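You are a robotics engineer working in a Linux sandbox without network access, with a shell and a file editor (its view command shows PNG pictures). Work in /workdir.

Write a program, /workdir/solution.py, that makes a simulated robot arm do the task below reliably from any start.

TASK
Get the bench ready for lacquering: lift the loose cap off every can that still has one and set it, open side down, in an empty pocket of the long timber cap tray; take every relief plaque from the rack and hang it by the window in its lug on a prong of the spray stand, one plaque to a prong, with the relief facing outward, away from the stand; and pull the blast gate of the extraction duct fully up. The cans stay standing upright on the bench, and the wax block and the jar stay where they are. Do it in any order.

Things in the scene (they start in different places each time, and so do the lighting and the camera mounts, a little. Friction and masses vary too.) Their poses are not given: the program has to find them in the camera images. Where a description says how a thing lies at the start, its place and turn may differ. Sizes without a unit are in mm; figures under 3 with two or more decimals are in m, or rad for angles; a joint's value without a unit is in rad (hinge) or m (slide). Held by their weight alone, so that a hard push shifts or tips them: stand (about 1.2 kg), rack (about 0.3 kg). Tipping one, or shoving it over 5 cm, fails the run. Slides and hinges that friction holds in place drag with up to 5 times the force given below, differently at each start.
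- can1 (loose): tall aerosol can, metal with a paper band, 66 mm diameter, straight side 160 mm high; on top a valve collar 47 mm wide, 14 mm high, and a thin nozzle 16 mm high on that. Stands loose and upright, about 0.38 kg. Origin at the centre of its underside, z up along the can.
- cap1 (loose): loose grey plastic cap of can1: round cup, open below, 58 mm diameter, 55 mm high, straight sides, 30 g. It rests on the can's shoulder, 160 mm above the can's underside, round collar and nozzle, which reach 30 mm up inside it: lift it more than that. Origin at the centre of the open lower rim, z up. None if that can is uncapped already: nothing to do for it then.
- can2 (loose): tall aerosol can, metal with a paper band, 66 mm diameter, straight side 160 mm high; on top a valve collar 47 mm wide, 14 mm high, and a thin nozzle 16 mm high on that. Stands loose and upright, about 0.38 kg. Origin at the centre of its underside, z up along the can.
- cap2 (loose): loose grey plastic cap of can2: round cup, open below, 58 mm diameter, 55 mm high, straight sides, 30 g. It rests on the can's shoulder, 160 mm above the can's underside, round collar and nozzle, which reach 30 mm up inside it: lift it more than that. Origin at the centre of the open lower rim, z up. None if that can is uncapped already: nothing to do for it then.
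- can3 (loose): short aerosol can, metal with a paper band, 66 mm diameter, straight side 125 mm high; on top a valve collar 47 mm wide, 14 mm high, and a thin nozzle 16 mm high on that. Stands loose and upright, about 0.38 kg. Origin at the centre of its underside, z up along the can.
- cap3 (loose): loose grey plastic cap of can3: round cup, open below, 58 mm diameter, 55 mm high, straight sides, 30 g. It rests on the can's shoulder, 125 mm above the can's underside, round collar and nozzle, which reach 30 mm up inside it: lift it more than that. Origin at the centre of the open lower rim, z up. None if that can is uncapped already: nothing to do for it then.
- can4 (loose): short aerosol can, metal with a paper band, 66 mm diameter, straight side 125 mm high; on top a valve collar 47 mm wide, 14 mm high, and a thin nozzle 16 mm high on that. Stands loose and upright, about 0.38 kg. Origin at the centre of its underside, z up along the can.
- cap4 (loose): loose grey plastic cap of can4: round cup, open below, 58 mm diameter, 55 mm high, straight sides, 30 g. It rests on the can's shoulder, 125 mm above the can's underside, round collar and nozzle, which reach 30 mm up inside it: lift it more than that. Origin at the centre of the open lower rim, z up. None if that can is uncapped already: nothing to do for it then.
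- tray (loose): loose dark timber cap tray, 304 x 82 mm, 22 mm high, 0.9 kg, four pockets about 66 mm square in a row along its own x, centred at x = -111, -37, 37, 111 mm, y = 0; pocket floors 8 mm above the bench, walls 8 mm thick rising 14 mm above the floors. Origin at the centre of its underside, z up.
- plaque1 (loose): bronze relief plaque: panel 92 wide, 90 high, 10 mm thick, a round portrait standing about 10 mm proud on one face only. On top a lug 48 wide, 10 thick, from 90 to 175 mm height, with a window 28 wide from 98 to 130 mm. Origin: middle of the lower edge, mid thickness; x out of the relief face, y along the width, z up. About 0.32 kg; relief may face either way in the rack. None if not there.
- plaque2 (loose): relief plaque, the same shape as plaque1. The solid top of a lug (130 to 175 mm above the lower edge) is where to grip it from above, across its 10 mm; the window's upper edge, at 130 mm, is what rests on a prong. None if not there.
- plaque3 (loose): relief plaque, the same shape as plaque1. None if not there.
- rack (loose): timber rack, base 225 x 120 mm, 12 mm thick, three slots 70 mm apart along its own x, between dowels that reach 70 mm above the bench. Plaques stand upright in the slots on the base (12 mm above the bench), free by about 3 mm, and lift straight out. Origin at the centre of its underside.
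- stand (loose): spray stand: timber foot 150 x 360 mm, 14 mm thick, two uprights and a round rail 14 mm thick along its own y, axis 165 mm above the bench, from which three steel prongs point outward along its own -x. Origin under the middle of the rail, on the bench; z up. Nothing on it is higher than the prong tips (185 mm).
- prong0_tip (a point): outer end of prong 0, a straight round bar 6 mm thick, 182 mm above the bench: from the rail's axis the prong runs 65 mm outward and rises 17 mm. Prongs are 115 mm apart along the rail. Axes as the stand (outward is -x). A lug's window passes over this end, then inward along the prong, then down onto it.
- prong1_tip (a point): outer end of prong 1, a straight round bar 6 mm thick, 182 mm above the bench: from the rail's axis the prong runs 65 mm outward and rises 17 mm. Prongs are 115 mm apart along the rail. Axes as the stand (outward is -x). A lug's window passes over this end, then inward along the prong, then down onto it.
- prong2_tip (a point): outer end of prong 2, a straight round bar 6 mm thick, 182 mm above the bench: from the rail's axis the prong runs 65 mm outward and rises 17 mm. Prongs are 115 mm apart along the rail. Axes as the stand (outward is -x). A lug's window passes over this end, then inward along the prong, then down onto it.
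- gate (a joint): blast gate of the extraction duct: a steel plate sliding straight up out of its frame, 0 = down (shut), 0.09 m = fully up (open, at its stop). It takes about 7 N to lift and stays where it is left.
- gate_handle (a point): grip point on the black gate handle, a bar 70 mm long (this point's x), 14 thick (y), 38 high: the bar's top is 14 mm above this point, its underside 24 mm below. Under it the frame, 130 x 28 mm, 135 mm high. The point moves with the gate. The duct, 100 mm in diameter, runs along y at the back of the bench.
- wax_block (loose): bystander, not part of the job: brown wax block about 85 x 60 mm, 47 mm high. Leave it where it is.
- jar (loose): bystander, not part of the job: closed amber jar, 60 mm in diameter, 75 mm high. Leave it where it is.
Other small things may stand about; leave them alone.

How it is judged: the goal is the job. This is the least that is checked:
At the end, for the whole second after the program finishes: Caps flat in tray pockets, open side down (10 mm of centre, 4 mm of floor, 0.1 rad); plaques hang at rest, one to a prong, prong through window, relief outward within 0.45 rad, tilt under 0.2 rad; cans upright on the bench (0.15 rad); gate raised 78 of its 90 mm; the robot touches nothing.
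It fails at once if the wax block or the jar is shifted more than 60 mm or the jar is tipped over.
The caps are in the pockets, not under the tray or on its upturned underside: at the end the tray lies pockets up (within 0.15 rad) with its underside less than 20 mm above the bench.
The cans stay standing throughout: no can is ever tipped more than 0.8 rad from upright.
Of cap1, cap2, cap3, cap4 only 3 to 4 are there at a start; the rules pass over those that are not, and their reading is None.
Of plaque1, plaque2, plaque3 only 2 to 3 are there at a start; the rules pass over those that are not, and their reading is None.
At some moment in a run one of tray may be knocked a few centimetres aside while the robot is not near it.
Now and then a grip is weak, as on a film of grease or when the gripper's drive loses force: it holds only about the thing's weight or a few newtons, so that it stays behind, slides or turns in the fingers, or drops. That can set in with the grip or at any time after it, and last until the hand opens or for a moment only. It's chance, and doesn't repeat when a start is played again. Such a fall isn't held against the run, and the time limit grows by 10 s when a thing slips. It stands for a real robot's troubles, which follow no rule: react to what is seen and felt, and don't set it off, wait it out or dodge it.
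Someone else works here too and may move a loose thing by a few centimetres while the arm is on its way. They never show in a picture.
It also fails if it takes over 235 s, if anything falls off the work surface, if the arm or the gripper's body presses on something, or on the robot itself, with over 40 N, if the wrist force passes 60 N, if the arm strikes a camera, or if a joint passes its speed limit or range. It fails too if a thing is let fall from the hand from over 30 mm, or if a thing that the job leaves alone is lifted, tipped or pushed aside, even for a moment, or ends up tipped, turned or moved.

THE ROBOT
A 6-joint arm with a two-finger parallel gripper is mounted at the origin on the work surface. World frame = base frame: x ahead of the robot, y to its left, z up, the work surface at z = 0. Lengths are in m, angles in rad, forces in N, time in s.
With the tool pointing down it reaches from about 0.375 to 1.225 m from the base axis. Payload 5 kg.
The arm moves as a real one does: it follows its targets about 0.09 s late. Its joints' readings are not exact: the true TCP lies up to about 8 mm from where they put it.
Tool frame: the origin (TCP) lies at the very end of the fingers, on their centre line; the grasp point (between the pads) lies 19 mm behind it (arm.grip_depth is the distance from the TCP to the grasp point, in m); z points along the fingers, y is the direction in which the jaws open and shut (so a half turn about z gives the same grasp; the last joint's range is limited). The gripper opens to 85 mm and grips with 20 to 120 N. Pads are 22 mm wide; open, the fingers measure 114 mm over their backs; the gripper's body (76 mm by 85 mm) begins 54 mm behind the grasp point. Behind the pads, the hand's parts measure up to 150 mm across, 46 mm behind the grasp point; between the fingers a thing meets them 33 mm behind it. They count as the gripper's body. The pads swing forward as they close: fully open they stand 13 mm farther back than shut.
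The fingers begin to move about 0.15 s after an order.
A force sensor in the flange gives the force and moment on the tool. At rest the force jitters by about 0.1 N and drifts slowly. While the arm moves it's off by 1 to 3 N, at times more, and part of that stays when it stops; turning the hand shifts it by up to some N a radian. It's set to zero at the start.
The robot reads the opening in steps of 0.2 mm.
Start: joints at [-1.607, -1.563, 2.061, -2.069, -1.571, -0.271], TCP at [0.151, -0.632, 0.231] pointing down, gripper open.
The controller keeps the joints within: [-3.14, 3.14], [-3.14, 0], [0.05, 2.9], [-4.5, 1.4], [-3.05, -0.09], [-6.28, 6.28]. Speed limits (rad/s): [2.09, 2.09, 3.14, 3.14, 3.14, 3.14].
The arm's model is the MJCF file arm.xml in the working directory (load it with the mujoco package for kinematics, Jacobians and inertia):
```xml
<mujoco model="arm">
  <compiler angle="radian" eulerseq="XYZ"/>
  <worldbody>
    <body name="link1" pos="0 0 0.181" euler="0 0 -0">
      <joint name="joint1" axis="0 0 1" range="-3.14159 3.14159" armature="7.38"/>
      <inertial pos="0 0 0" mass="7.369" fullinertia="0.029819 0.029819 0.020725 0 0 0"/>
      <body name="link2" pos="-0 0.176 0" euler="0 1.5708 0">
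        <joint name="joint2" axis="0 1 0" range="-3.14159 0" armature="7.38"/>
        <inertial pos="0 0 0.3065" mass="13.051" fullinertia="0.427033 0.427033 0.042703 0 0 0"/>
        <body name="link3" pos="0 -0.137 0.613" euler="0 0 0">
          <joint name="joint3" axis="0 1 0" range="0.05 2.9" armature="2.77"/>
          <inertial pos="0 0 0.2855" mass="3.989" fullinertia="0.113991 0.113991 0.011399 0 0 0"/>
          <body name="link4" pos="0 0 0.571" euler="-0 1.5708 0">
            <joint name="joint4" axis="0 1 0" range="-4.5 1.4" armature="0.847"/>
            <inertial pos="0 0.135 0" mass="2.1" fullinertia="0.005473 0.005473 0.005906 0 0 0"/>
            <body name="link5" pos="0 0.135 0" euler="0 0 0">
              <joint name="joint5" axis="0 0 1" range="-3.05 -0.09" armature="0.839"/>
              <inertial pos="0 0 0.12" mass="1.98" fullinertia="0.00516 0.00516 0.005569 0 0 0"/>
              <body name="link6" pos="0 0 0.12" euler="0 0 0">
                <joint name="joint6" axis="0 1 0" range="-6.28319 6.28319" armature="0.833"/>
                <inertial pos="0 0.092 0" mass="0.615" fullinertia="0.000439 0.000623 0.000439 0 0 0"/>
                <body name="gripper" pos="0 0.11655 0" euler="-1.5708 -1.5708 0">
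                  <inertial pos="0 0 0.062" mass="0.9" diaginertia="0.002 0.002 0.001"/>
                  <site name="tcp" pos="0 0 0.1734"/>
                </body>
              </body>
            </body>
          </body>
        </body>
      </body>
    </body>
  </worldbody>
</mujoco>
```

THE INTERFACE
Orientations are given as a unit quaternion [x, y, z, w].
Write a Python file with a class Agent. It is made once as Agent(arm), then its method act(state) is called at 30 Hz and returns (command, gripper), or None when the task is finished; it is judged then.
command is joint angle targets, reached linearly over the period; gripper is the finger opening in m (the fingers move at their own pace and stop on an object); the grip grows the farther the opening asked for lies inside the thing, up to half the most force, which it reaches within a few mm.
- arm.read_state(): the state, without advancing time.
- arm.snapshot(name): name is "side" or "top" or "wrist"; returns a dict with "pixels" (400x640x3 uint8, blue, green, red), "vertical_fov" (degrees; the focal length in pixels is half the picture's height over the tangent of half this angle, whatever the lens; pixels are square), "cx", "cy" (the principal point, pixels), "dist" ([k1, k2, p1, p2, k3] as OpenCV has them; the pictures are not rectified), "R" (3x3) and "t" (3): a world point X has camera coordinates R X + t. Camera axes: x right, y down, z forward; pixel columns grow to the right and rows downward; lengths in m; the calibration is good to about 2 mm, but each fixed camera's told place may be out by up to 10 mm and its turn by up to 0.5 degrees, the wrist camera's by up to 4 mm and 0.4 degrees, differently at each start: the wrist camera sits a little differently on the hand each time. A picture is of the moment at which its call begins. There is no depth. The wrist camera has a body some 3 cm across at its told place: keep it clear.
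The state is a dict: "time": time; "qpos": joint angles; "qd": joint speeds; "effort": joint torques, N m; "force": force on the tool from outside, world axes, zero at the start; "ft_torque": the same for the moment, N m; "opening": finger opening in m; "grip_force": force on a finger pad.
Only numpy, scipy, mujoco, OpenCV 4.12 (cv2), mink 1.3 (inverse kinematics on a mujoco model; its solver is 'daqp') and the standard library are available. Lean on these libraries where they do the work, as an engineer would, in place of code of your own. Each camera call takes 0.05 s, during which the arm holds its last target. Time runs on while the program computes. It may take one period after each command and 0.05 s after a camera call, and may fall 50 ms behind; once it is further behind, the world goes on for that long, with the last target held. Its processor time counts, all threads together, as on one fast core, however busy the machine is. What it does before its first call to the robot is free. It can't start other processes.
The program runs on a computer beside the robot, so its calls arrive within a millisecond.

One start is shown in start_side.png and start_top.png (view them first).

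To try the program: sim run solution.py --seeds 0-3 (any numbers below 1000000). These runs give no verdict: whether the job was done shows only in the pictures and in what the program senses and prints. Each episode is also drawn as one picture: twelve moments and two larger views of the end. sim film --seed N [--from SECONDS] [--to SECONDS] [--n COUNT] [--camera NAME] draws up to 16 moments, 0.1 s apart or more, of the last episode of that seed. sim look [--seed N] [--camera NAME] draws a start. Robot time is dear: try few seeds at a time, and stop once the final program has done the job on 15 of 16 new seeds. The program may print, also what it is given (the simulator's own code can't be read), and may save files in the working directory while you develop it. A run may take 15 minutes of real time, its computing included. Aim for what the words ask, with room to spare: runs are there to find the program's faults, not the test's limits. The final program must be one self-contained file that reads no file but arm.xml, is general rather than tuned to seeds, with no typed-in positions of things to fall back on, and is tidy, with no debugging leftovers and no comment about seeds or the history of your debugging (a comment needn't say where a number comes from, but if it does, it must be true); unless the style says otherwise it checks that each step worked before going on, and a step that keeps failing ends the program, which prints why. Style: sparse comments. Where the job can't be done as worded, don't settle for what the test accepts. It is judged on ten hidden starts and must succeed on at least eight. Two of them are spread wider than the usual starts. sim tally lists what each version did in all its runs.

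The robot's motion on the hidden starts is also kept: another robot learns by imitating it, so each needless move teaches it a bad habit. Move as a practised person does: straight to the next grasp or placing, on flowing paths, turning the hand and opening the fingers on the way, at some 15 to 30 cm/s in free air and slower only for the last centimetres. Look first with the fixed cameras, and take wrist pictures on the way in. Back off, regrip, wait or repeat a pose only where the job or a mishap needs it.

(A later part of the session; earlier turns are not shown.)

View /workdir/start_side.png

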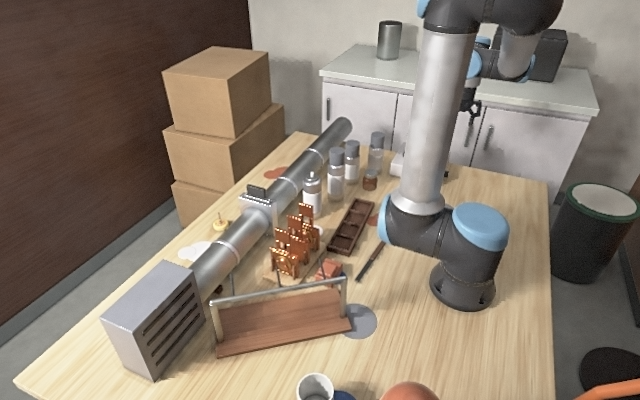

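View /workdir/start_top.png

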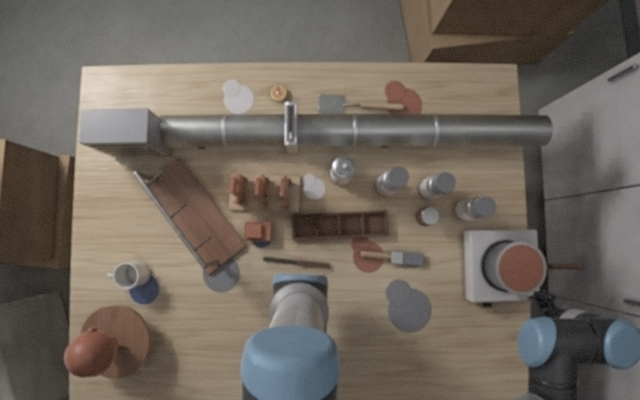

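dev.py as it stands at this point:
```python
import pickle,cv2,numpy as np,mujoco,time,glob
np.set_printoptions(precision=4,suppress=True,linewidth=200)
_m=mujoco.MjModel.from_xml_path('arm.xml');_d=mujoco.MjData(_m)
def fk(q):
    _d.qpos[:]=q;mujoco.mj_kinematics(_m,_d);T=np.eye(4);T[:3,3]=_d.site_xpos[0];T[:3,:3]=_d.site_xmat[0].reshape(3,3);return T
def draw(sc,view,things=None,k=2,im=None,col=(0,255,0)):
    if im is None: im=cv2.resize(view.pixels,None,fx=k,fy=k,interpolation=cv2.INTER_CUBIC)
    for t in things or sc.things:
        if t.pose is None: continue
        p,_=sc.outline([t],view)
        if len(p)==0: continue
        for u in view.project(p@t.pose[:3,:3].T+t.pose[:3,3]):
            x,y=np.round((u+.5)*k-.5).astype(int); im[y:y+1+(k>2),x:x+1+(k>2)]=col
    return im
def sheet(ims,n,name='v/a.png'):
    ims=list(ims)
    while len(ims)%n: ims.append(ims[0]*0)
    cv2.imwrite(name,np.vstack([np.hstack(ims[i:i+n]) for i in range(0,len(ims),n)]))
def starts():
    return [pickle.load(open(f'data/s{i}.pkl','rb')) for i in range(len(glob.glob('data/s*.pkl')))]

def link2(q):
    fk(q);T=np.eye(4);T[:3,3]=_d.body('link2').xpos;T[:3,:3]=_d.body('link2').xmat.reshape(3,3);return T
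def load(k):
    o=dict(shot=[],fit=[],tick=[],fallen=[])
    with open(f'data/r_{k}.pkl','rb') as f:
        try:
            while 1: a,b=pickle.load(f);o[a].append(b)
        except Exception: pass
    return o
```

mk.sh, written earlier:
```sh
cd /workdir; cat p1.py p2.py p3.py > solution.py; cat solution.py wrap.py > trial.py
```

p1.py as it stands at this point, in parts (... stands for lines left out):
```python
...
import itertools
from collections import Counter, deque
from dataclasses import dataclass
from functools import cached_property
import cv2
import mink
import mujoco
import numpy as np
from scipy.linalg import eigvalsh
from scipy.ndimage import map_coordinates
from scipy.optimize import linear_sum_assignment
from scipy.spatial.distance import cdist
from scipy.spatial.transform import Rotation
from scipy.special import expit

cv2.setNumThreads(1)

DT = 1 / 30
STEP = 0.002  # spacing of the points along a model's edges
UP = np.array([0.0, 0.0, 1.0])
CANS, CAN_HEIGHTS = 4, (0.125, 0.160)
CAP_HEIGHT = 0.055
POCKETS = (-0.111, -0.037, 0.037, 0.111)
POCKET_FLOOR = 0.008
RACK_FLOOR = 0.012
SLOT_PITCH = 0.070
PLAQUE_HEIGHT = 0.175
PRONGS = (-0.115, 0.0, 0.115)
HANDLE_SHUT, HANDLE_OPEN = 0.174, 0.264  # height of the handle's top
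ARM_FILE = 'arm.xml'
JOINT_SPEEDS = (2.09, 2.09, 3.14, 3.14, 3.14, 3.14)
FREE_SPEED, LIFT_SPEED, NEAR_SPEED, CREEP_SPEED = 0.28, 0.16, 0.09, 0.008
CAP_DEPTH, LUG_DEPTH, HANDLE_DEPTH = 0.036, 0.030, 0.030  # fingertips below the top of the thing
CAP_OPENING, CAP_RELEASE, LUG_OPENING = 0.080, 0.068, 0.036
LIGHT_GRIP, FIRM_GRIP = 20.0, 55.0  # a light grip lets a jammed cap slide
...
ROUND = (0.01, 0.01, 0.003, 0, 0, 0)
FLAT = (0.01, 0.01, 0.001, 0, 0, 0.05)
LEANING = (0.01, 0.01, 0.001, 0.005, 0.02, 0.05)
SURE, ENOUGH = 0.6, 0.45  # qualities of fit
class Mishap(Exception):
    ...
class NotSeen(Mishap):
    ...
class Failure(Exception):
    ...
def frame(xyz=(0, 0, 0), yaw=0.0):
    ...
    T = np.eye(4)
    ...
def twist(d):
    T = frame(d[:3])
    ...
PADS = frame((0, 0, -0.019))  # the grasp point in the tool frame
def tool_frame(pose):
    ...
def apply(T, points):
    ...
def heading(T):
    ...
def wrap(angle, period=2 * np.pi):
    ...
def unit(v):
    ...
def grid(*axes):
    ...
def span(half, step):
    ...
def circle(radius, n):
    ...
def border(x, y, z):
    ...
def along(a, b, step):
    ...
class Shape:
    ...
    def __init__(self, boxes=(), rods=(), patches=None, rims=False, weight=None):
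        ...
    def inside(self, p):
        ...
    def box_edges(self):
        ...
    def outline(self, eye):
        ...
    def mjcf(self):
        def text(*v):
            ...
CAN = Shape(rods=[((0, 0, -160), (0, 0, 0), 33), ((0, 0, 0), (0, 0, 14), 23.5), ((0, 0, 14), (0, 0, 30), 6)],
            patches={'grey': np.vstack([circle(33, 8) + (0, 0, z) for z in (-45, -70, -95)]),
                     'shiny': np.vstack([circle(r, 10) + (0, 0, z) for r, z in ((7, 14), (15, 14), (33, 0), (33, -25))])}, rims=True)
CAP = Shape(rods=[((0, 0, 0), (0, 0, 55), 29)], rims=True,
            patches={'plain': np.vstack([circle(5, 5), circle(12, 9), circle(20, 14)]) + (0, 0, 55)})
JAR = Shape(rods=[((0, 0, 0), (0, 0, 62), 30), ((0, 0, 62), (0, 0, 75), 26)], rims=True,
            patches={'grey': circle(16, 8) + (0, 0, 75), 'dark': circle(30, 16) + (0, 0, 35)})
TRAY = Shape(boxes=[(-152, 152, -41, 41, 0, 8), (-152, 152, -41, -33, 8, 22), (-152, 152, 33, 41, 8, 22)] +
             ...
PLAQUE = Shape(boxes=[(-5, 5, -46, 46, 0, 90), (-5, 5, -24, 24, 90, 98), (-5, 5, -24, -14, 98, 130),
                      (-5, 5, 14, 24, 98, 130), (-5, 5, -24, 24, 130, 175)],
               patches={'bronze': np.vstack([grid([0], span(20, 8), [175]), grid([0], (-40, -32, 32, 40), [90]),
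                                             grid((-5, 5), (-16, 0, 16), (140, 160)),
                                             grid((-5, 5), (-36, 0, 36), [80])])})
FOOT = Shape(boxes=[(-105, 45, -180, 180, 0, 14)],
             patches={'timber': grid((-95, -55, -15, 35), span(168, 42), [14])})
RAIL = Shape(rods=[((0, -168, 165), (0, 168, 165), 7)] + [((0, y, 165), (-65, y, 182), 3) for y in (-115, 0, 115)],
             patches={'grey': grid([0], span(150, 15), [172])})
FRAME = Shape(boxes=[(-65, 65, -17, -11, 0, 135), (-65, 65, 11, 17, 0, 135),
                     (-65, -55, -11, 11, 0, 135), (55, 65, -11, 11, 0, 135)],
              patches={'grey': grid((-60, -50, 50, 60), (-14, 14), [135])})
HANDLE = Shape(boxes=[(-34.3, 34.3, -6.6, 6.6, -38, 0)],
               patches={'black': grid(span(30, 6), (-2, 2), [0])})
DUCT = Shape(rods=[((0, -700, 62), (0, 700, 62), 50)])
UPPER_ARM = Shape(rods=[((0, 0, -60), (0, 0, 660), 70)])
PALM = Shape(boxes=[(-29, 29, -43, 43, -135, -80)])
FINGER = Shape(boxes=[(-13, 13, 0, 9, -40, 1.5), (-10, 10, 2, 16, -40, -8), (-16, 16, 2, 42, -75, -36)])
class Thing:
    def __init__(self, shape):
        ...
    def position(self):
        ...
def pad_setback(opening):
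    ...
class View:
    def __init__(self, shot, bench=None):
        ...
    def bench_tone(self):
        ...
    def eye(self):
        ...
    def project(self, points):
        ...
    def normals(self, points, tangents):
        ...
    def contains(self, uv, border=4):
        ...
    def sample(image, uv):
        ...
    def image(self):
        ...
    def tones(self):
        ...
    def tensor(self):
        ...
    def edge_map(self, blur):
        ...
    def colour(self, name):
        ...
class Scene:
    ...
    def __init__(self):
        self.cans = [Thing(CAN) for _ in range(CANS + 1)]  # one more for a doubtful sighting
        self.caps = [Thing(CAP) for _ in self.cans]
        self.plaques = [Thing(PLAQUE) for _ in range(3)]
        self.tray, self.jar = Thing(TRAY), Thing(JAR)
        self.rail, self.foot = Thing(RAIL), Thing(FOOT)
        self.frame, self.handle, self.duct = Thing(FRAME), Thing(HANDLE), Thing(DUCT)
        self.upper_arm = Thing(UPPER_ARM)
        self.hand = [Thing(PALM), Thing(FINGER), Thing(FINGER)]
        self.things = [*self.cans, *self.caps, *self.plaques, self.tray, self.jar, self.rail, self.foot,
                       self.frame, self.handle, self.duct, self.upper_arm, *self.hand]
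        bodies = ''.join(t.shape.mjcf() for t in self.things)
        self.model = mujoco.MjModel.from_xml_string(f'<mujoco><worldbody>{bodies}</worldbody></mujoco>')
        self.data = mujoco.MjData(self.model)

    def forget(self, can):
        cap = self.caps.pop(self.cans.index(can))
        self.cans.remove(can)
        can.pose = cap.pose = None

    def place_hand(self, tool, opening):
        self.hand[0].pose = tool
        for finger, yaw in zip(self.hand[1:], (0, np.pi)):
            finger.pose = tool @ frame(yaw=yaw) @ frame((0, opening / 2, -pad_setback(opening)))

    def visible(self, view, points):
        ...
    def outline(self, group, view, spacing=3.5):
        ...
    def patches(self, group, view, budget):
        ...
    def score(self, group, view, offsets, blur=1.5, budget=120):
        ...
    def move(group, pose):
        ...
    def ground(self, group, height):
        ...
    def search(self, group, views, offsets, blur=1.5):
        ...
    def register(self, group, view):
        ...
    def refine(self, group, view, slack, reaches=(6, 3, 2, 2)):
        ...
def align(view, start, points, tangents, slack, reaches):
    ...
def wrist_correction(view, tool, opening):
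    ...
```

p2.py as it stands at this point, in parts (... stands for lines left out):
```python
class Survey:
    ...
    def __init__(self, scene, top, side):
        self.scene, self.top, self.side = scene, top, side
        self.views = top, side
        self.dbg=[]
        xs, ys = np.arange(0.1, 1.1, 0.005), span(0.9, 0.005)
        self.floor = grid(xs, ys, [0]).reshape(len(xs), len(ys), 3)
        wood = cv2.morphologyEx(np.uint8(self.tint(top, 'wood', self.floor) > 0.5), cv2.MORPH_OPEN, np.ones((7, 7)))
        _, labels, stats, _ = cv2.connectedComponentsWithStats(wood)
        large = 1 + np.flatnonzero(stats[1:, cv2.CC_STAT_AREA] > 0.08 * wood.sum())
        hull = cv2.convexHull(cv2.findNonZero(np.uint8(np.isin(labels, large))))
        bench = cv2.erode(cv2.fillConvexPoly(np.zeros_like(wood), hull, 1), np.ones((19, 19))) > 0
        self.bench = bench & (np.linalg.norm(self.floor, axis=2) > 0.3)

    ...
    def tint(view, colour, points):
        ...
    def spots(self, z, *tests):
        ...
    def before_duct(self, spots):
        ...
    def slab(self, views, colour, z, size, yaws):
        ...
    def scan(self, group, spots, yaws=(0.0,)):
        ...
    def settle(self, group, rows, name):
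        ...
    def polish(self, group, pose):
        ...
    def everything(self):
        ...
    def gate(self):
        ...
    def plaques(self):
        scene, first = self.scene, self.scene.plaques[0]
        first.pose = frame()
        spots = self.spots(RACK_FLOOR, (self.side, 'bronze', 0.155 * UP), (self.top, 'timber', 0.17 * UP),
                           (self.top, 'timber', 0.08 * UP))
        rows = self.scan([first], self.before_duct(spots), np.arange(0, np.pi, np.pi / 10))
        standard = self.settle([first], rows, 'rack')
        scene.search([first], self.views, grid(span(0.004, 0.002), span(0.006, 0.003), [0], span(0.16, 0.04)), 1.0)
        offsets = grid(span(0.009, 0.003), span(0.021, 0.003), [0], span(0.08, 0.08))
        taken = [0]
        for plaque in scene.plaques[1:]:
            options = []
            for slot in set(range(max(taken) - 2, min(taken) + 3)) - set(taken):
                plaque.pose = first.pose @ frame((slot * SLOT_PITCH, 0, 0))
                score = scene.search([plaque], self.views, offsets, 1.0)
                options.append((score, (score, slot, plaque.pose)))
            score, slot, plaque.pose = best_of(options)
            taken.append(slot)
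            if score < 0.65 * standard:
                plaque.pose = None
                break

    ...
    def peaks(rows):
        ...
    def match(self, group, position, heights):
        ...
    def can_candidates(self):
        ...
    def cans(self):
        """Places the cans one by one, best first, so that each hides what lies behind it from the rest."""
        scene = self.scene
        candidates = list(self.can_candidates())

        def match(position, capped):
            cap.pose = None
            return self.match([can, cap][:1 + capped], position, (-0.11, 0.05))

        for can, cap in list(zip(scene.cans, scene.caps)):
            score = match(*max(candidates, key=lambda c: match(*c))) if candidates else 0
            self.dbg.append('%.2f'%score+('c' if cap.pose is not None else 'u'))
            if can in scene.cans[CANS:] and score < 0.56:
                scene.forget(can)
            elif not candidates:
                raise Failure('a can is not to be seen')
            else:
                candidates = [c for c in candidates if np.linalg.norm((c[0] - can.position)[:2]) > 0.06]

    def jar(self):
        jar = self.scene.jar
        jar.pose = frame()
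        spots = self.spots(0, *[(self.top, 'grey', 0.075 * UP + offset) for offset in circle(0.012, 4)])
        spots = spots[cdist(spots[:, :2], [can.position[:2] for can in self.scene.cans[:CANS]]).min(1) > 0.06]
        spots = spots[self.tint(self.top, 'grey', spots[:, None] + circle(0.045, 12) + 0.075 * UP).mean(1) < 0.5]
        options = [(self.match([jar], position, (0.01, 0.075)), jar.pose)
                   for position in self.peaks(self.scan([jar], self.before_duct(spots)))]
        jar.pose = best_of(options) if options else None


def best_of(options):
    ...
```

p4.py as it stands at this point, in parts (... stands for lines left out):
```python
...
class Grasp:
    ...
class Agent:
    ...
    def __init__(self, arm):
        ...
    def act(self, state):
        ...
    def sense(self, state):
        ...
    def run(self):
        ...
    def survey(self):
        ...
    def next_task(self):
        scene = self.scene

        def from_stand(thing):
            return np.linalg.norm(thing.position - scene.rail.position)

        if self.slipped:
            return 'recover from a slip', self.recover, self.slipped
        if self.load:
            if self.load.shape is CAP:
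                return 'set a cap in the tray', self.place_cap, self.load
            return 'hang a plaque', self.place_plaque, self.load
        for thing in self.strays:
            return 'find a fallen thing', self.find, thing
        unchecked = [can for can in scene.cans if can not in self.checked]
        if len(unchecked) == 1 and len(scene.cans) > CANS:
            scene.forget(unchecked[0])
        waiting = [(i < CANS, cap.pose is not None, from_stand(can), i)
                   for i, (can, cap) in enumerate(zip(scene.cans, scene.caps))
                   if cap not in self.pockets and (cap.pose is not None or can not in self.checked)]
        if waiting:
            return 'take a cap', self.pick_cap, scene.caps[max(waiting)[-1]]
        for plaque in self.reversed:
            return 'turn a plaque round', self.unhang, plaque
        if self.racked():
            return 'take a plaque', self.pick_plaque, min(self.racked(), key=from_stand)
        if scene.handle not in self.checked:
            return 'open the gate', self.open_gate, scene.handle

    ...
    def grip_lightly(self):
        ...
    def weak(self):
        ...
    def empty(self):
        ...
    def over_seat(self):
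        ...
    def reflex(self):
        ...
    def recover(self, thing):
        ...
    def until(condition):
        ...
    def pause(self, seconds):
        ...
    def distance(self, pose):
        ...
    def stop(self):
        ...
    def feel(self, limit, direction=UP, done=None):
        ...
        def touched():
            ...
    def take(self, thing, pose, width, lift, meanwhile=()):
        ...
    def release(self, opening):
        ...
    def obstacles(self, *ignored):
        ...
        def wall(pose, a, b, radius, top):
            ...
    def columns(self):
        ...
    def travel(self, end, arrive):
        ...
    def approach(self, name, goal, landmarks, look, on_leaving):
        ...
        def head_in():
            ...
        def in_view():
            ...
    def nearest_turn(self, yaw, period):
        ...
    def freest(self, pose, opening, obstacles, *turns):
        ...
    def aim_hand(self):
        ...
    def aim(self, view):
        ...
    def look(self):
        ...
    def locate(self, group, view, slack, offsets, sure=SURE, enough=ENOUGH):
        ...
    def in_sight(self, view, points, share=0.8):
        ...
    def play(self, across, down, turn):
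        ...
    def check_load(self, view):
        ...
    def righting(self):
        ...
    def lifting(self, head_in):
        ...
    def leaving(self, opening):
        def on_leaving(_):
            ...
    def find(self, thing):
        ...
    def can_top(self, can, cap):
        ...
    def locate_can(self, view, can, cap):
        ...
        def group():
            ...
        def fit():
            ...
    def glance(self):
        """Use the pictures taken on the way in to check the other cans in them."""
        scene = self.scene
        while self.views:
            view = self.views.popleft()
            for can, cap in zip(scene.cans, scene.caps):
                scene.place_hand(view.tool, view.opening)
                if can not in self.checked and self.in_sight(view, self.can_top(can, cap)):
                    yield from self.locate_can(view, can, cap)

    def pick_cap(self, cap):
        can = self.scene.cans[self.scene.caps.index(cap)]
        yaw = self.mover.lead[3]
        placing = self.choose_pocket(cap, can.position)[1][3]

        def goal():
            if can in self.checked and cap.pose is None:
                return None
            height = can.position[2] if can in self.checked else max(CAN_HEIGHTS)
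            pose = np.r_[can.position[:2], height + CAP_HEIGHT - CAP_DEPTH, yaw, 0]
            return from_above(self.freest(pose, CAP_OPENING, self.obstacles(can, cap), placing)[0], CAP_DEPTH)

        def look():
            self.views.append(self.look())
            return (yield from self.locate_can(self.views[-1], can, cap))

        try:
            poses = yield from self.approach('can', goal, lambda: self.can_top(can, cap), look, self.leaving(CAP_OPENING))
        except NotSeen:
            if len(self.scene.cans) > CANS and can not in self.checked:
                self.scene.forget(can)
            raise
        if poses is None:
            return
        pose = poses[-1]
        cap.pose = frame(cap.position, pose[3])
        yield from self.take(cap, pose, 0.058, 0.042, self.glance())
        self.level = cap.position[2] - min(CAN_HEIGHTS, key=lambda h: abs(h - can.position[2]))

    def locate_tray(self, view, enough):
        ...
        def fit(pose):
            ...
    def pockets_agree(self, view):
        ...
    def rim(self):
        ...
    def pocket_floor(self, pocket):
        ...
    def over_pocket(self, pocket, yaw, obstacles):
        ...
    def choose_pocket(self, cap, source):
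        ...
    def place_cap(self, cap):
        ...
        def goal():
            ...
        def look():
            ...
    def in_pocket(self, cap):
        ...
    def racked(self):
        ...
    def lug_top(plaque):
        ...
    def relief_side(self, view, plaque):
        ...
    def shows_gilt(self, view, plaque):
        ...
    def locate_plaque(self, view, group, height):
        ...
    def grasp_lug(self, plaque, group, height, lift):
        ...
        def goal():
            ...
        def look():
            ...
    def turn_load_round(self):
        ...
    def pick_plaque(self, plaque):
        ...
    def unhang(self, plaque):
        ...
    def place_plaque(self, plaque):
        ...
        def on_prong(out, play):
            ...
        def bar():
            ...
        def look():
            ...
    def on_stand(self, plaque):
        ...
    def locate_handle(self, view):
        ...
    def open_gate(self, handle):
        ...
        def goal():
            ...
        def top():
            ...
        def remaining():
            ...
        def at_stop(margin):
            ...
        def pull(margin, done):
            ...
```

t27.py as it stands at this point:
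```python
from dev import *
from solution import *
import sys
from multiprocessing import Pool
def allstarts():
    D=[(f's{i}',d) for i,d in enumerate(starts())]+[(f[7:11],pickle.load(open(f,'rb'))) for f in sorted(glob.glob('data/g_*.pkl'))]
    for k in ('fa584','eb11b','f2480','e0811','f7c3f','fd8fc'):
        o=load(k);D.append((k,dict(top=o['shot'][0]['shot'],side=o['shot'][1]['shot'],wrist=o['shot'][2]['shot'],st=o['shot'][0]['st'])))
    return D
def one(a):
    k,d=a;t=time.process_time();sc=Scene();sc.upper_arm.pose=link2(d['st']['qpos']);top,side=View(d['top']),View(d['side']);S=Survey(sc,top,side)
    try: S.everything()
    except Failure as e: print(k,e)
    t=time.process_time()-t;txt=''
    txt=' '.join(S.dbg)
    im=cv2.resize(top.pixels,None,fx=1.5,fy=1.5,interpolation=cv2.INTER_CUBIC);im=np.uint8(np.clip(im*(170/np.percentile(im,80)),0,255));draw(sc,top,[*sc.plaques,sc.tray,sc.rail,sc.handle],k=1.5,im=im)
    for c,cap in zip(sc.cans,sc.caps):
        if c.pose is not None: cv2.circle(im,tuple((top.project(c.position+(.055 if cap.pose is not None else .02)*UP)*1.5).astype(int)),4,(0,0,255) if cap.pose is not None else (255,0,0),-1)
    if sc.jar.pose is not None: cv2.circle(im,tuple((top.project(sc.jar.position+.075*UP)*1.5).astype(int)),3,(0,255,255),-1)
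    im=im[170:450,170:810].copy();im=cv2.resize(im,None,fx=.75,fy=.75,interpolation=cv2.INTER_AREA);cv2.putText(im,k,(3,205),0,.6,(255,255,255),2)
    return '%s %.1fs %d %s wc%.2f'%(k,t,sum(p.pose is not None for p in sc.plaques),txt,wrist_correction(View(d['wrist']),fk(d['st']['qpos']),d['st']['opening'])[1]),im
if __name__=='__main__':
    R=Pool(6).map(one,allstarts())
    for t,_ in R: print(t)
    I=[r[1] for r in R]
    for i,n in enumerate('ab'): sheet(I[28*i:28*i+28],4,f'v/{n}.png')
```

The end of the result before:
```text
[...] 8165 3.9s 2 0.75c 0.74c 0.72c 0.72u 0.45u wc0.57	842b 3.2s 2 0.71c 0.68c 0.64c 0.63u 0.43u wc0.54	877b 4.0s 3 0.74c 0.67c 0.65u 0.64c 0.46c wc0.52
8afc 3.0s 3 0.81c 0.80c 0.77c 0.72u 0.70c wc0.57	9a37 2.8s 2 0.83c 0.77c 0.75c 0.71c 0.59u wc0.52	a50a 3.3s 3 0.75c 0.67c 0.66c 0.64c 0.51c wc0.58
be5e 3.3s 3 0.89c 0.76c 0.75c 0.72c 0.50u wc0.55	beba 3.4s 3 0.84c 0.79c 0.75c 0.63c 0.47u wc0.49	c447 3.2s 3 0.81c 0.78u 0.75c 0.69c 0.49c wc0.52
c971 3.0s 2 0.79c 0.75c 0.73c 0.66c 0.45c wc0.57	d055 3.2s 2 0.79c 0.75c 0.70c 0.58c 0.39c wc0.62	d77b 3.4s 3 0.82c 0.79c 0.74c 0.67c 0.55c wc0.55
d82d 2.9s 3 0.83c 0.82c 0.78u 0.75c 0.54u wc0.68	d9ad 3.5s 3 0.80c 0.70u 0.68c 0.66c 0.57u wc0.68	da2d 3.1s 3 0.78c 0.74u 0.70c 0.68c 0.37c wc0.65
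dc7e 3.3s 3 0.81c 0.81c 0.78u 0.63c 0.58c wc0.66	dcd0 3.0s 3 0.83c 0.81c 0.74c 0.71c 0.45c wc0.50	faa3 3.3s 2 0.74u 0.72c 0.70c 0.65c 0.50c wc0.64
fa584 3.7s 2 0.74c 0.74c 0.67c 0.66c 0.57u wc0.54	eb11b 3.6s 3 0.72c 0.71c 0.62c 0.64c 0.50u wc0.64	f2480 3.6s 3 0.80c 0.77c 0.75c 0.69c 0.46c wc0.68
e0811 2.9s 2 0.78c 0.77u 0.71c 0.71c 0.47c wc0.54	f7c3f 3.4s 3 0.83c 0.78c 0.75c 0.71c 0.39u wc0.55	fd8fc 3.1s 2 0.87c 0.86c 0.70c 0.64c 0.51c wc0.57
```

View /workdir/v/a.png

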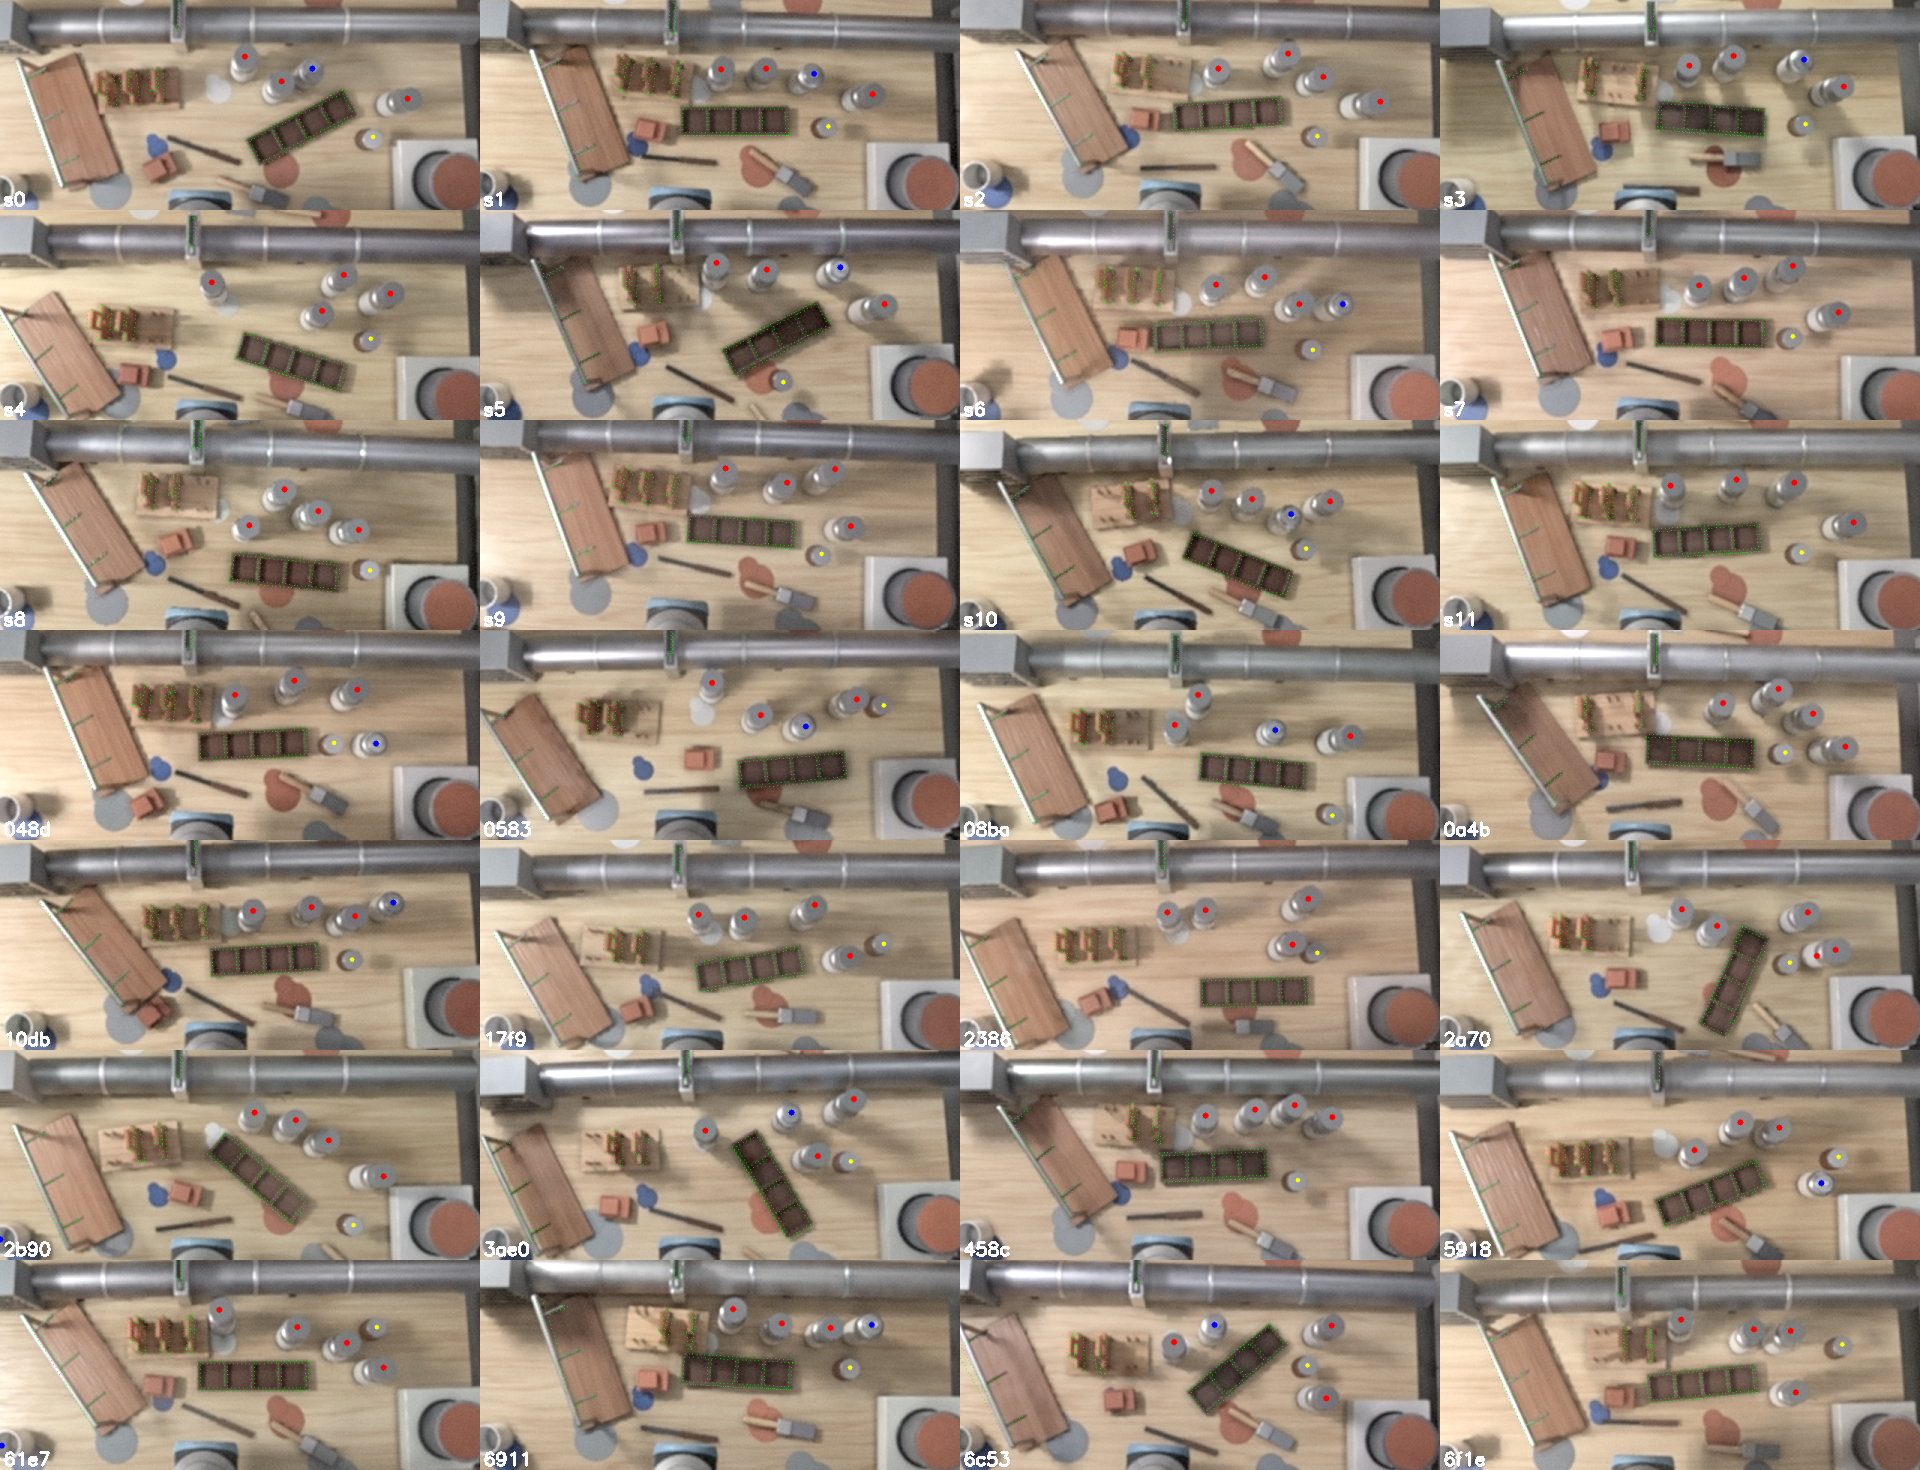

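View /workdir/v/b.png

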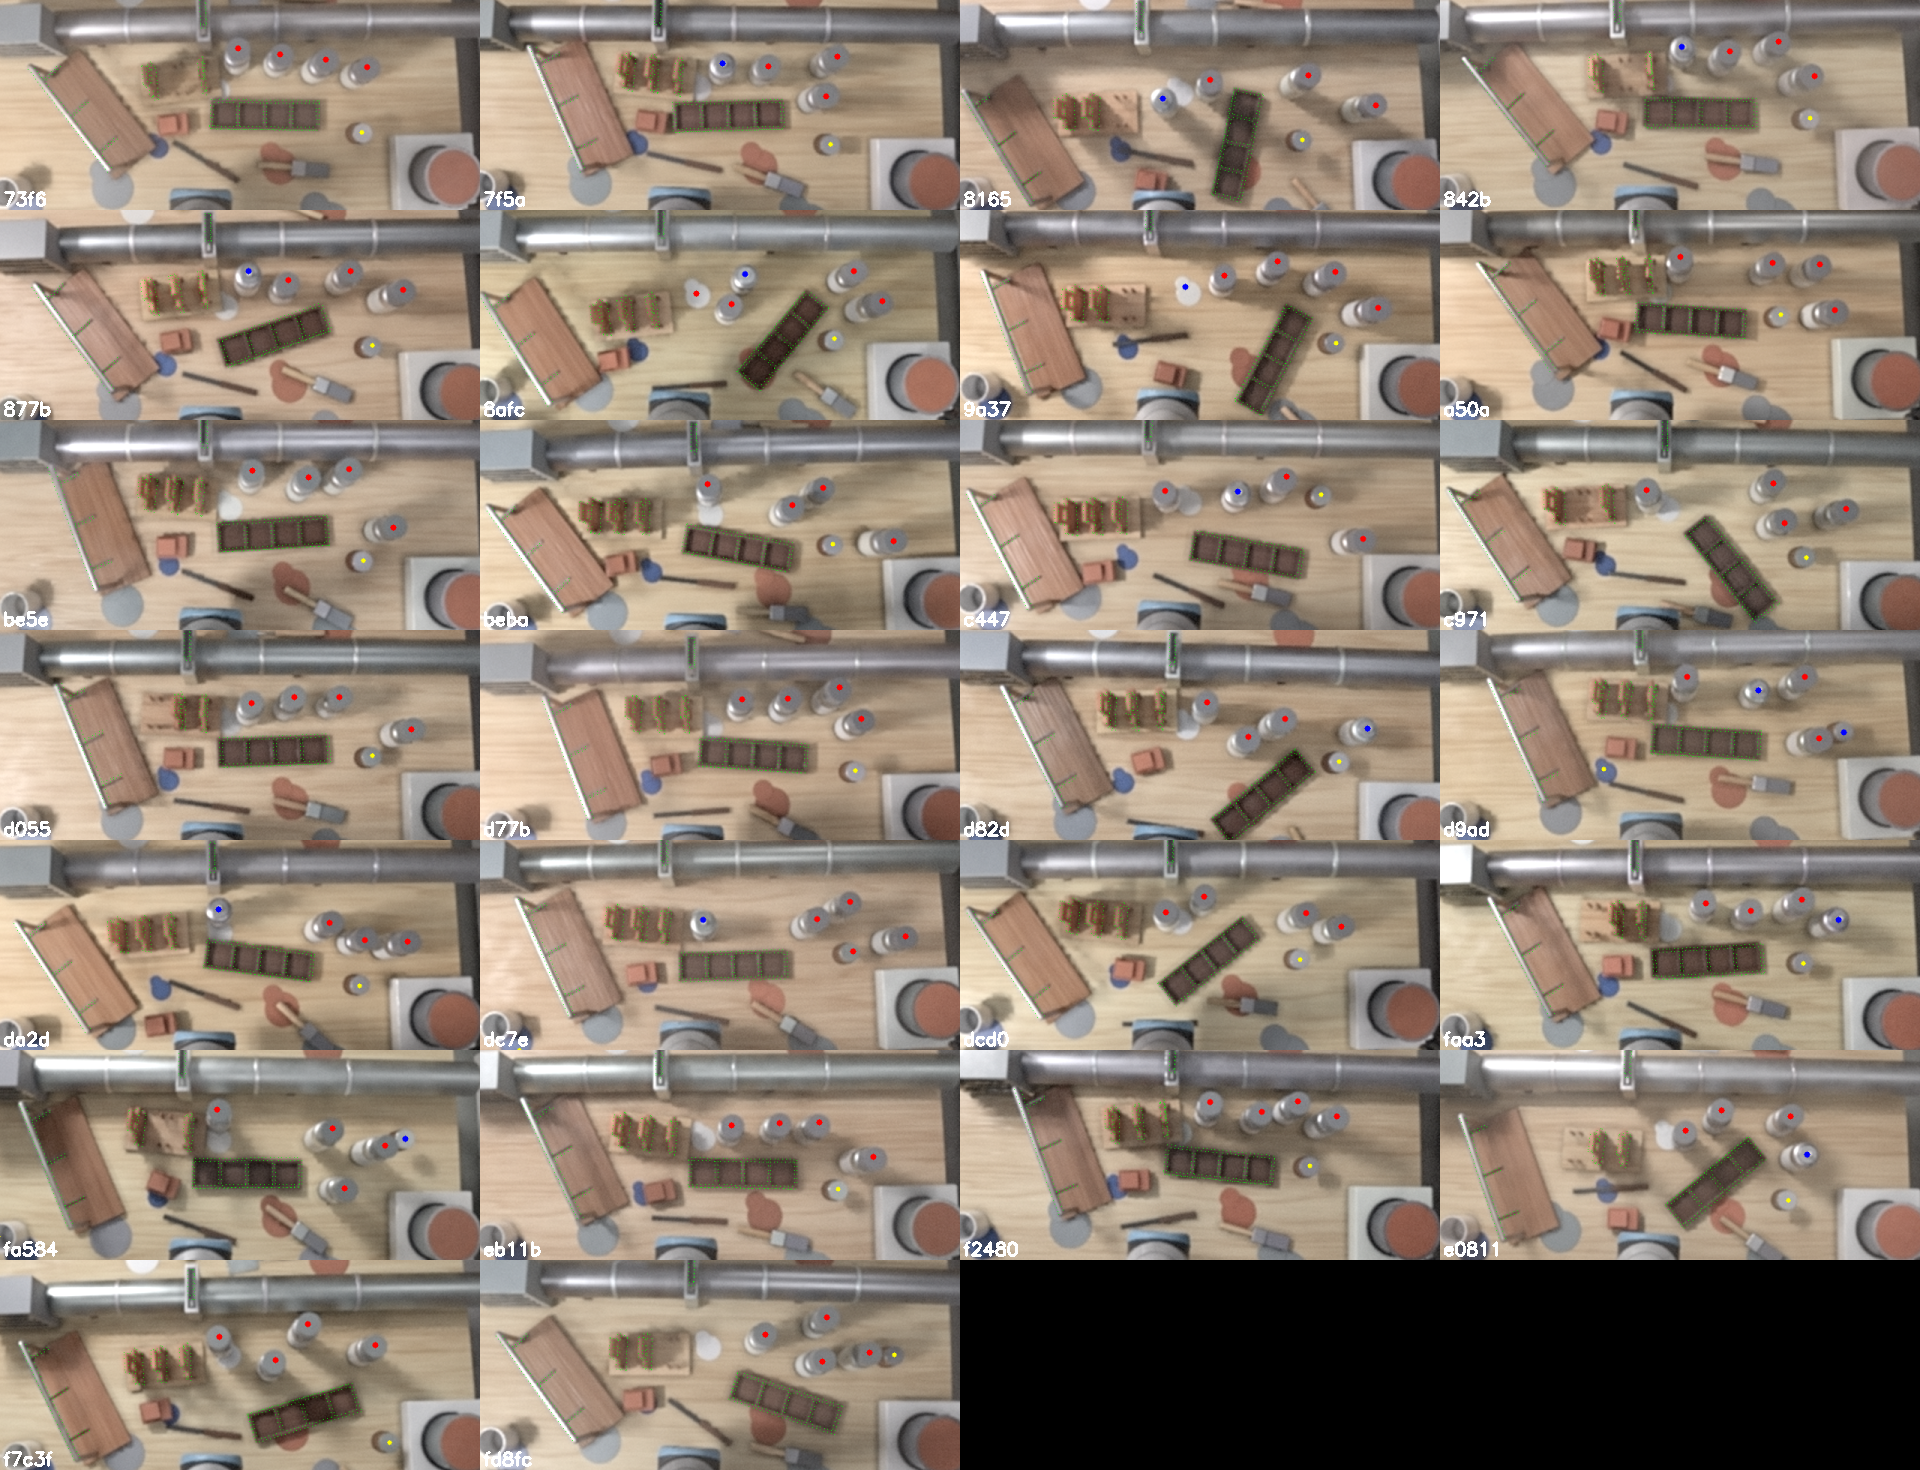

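```bash
cd /workdir && python - <<'E'
def rep(a,b):
    global s
    assert s.count(a)==1,(s.count(a),a)
    s=s.replace(a,b)
def cut(a,b,new):
    global s
    i=s.index(a);j=s.index(b,i);s=s[:i]+new+s[j:]
s=open('p1.py').read()
rep("""        self.cans = [Thing(CAN) for _ in range(CANS + 1)]  # one more for a doubtful sighting
        self.caps = [Thing(CAP) for _ in self.cans]""","""        self.cans = [Thing(CAN) for _ in range(4)]
        self.caps = [Thing(CAP) for _ in range(4)]
        self.next_best_can = None""")
rep("CANS, CAN_HEIGHTS = 4, (0.125, 0.160)","CAN_HEIGHTS = (0.125, 0.160)")
cut("    def forget(","    def place_hand(","")
open('p1.py','w').write(s)
s=open('p2.py').read()
cut("        for can, cap in list(zip(","    def jar(",'''        for can, cap in zip(scene.cans, scene.caps):
            if not candidates:
                raise Failure('a can is not to be seen')
            candidates.sort(key=lambda candidate: -match(*candidate))
            match(*candidates[0])
            candidates = [c for c in candidates if np.linalg.norm((c[0] - can.position)[:2]) > 0.06]
        scene.next_best_can = frame(candidates[0][0]) if candidates else None

''')
rep("self.scene.cans[:CANS]","self.scene.cans")
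rep("""            taken.append(slot)
""","""            taken.append(slot)
            self.dbg.append('%.2f'%(score/standard))
""")
open('p2.py','w').write(s)
s=open('p4.py').read()
cut("        unchecked = [can for","        for plaque in self.reversed","""        waiting = [(cap.pose is not None, from_stand(can), i) for i, (can, cap) in enumerate(zip(scene.cans, scene.caps))
                   if cap not in self.pockets and (cap.pose is not None or can not in self.checked)]
        if waiting:
            return 'take a cap', self.pick_cap, scene.caps[max(waiting)[-1]]
""")
rep("""            if len(self.scene.cans) > CANS and can not in self.checked:
                self.scene.forget(can)
""","""            if can not in self.checked and self.scene.next_best_can is not None:
                can.pose, cap.pose, self.scene.next_best_can = self.scene.next_best_can, None, can.pose
""")
open('p4.py','w').write(s)
E
sh mk.sh; python t27.py | awk '{print $1,$3,$4,$5}' | paste - - - - - -
```

```text
s0 3 1.00 0.94	s1 3 0.96 0.93	s2 2 1.08 0.30	s3 2 1.07 0.34	s4 2 0.92 0.42	s5 2 1.04 0.42
s6 3 0.94 0.97	s7 2 0.93 0.37	s8 2 0.92 0.26	s9 3 1.01 0.98	s10 2 1.00 0.41	s11 3 0.93 0.95
048d 3 0.90 0.86	0583 2 1.07 0.40	08ba 2 0.92 0.41	0a4b 2 1.01 0.41	10db 3 0.90 0.95	17f9 2 0.99 0.28
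2386 3 0.92 0.93	2a70 2 1.07 0.44	2b90 2 0.98 0.38	3ae0 2 0.98 0.32	458c 2 1.10 0.36	5918 3 0.98 0.97
61e7 3 1.01 0.93	6911 2 0.91 0.31	6c53 2 0.85 0.37	6f1e 2 1.03 0.30	73f6 2 1.13 0.40	7f5a 3 0.93 0.97
8165 2 0.97 0.47	842b 2 0.95 0.44	877b 3 0.96 1.02	8afc 3 1.03 1.00	9a37 2 0.97 0.43	a50a 3 0.82 0.86
be5e 3 1.02 1.02	beba 3 0.99 0.98	c447 3 0.95 0.96	c971 2 0.97 0.44	d055 2 0.99 0.34	d77b 3 0.90 0.92
d82d 3 0.84 0.84	d9ad 3 0.91 0.87	da2d 3 1.05 1.02	dc7e 3 0.92 0.91	dcd0 3 1.04 0.96	faa3 2 0.92 0.32
fa584 2 0.96 0.40	eb11b 3 0.85 0.84	f2480 3 0.89 0.87	e0811 2 1.05 0.34	f7c3f 3 1.02 1.00	fd8fc 2 1.02 0.36
```

```bash
cd /workdir && python - <<'E'
def rep(a,b):
    global s
    assert s.count(a)==1,(s.count(a),a)
    s=s.replace(a,b)
def cut(a,b,new):
    global s
    i=s.index(a);j=s.index(b,i);s=s[:i]+new+s[j:]
s=open('p2.py').read()
rep("        self.dbg=[]\n","");rep("            self.dbg.append('%.2f'%(score/standard))\n","")
open('p2.py','w').write(s)
s=open('t27.py').read();rep("' '.join(S.dbg)","''");open('t27.py','w').write(s)
E
cat > plot.py <<'E'
from dev import *
import sys
o=load(sys.argv[1]);T=o['tick'];t=np.array([x['st']['time'] for x in T]);P=np.array([fk(x['st']['qpos']) for x in T]);p=P[:,:3,3];yaw=np.unwrap(np.arctan2(P[:,1,0],P[:,0,0]))
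op=np.array([x['st']['opening'] for x in T]);v=np.r_[0,np.linalg.norm(np.diff(p,axis=0),axis=1)/np.diff(t)]
W=1900;im=np.full((1300,W,3),255,np.uint8);H=t[-1]/2
for r in range(2):
    y0=r*400+390;m=(t>=r*H)&(t<=(r+1)*H);X=(t[m]-r*H)/H*W
    for g in (0,.1,.2,.3): cv2.line(im,(0,int(y0-g*1100)),(W,int(y0-g*1100)),(220,220,220))
    for s in range(int(r*H)+1,int((r+1)*H)+1): cv2.putText(im,str(s),(int((s-r*H)/H*W),y0+9),0,.35,(0,0,0))
    for val,c in ((p[:,2]*1100,(0,0,0)),(v*1100,(0,0,255)),(op*1100,(0,160,0)),((yaw-yaw.min())*50,(255,100,0))): cv2.polylines(im,[np.int32(np.c_[X,y0-val[m]])],0,c,1,16)
    for s in o['shot']:
        if r*H<s['st']['time']<(r+1)*H: cv2.circle(im,(int((s['st']['time']-r*H)/H*W),y0-370),3,(200,0,200),-1)
cv2.polylines(im,[np.int32(np.c_[480-p[:,1]*750,1330-p[:,0]*700])],0,(0,0,0),1,16)
cv2.polylines(im,[np.int32(np.c_[1350-p[:,1]*850,1280-p[:,2]*1100])],0,(0,0,0),1,16)
cv2.imwrite('v/a.png',im)
E
python plot.py f7c3f
```

View /workdir/v/a.png

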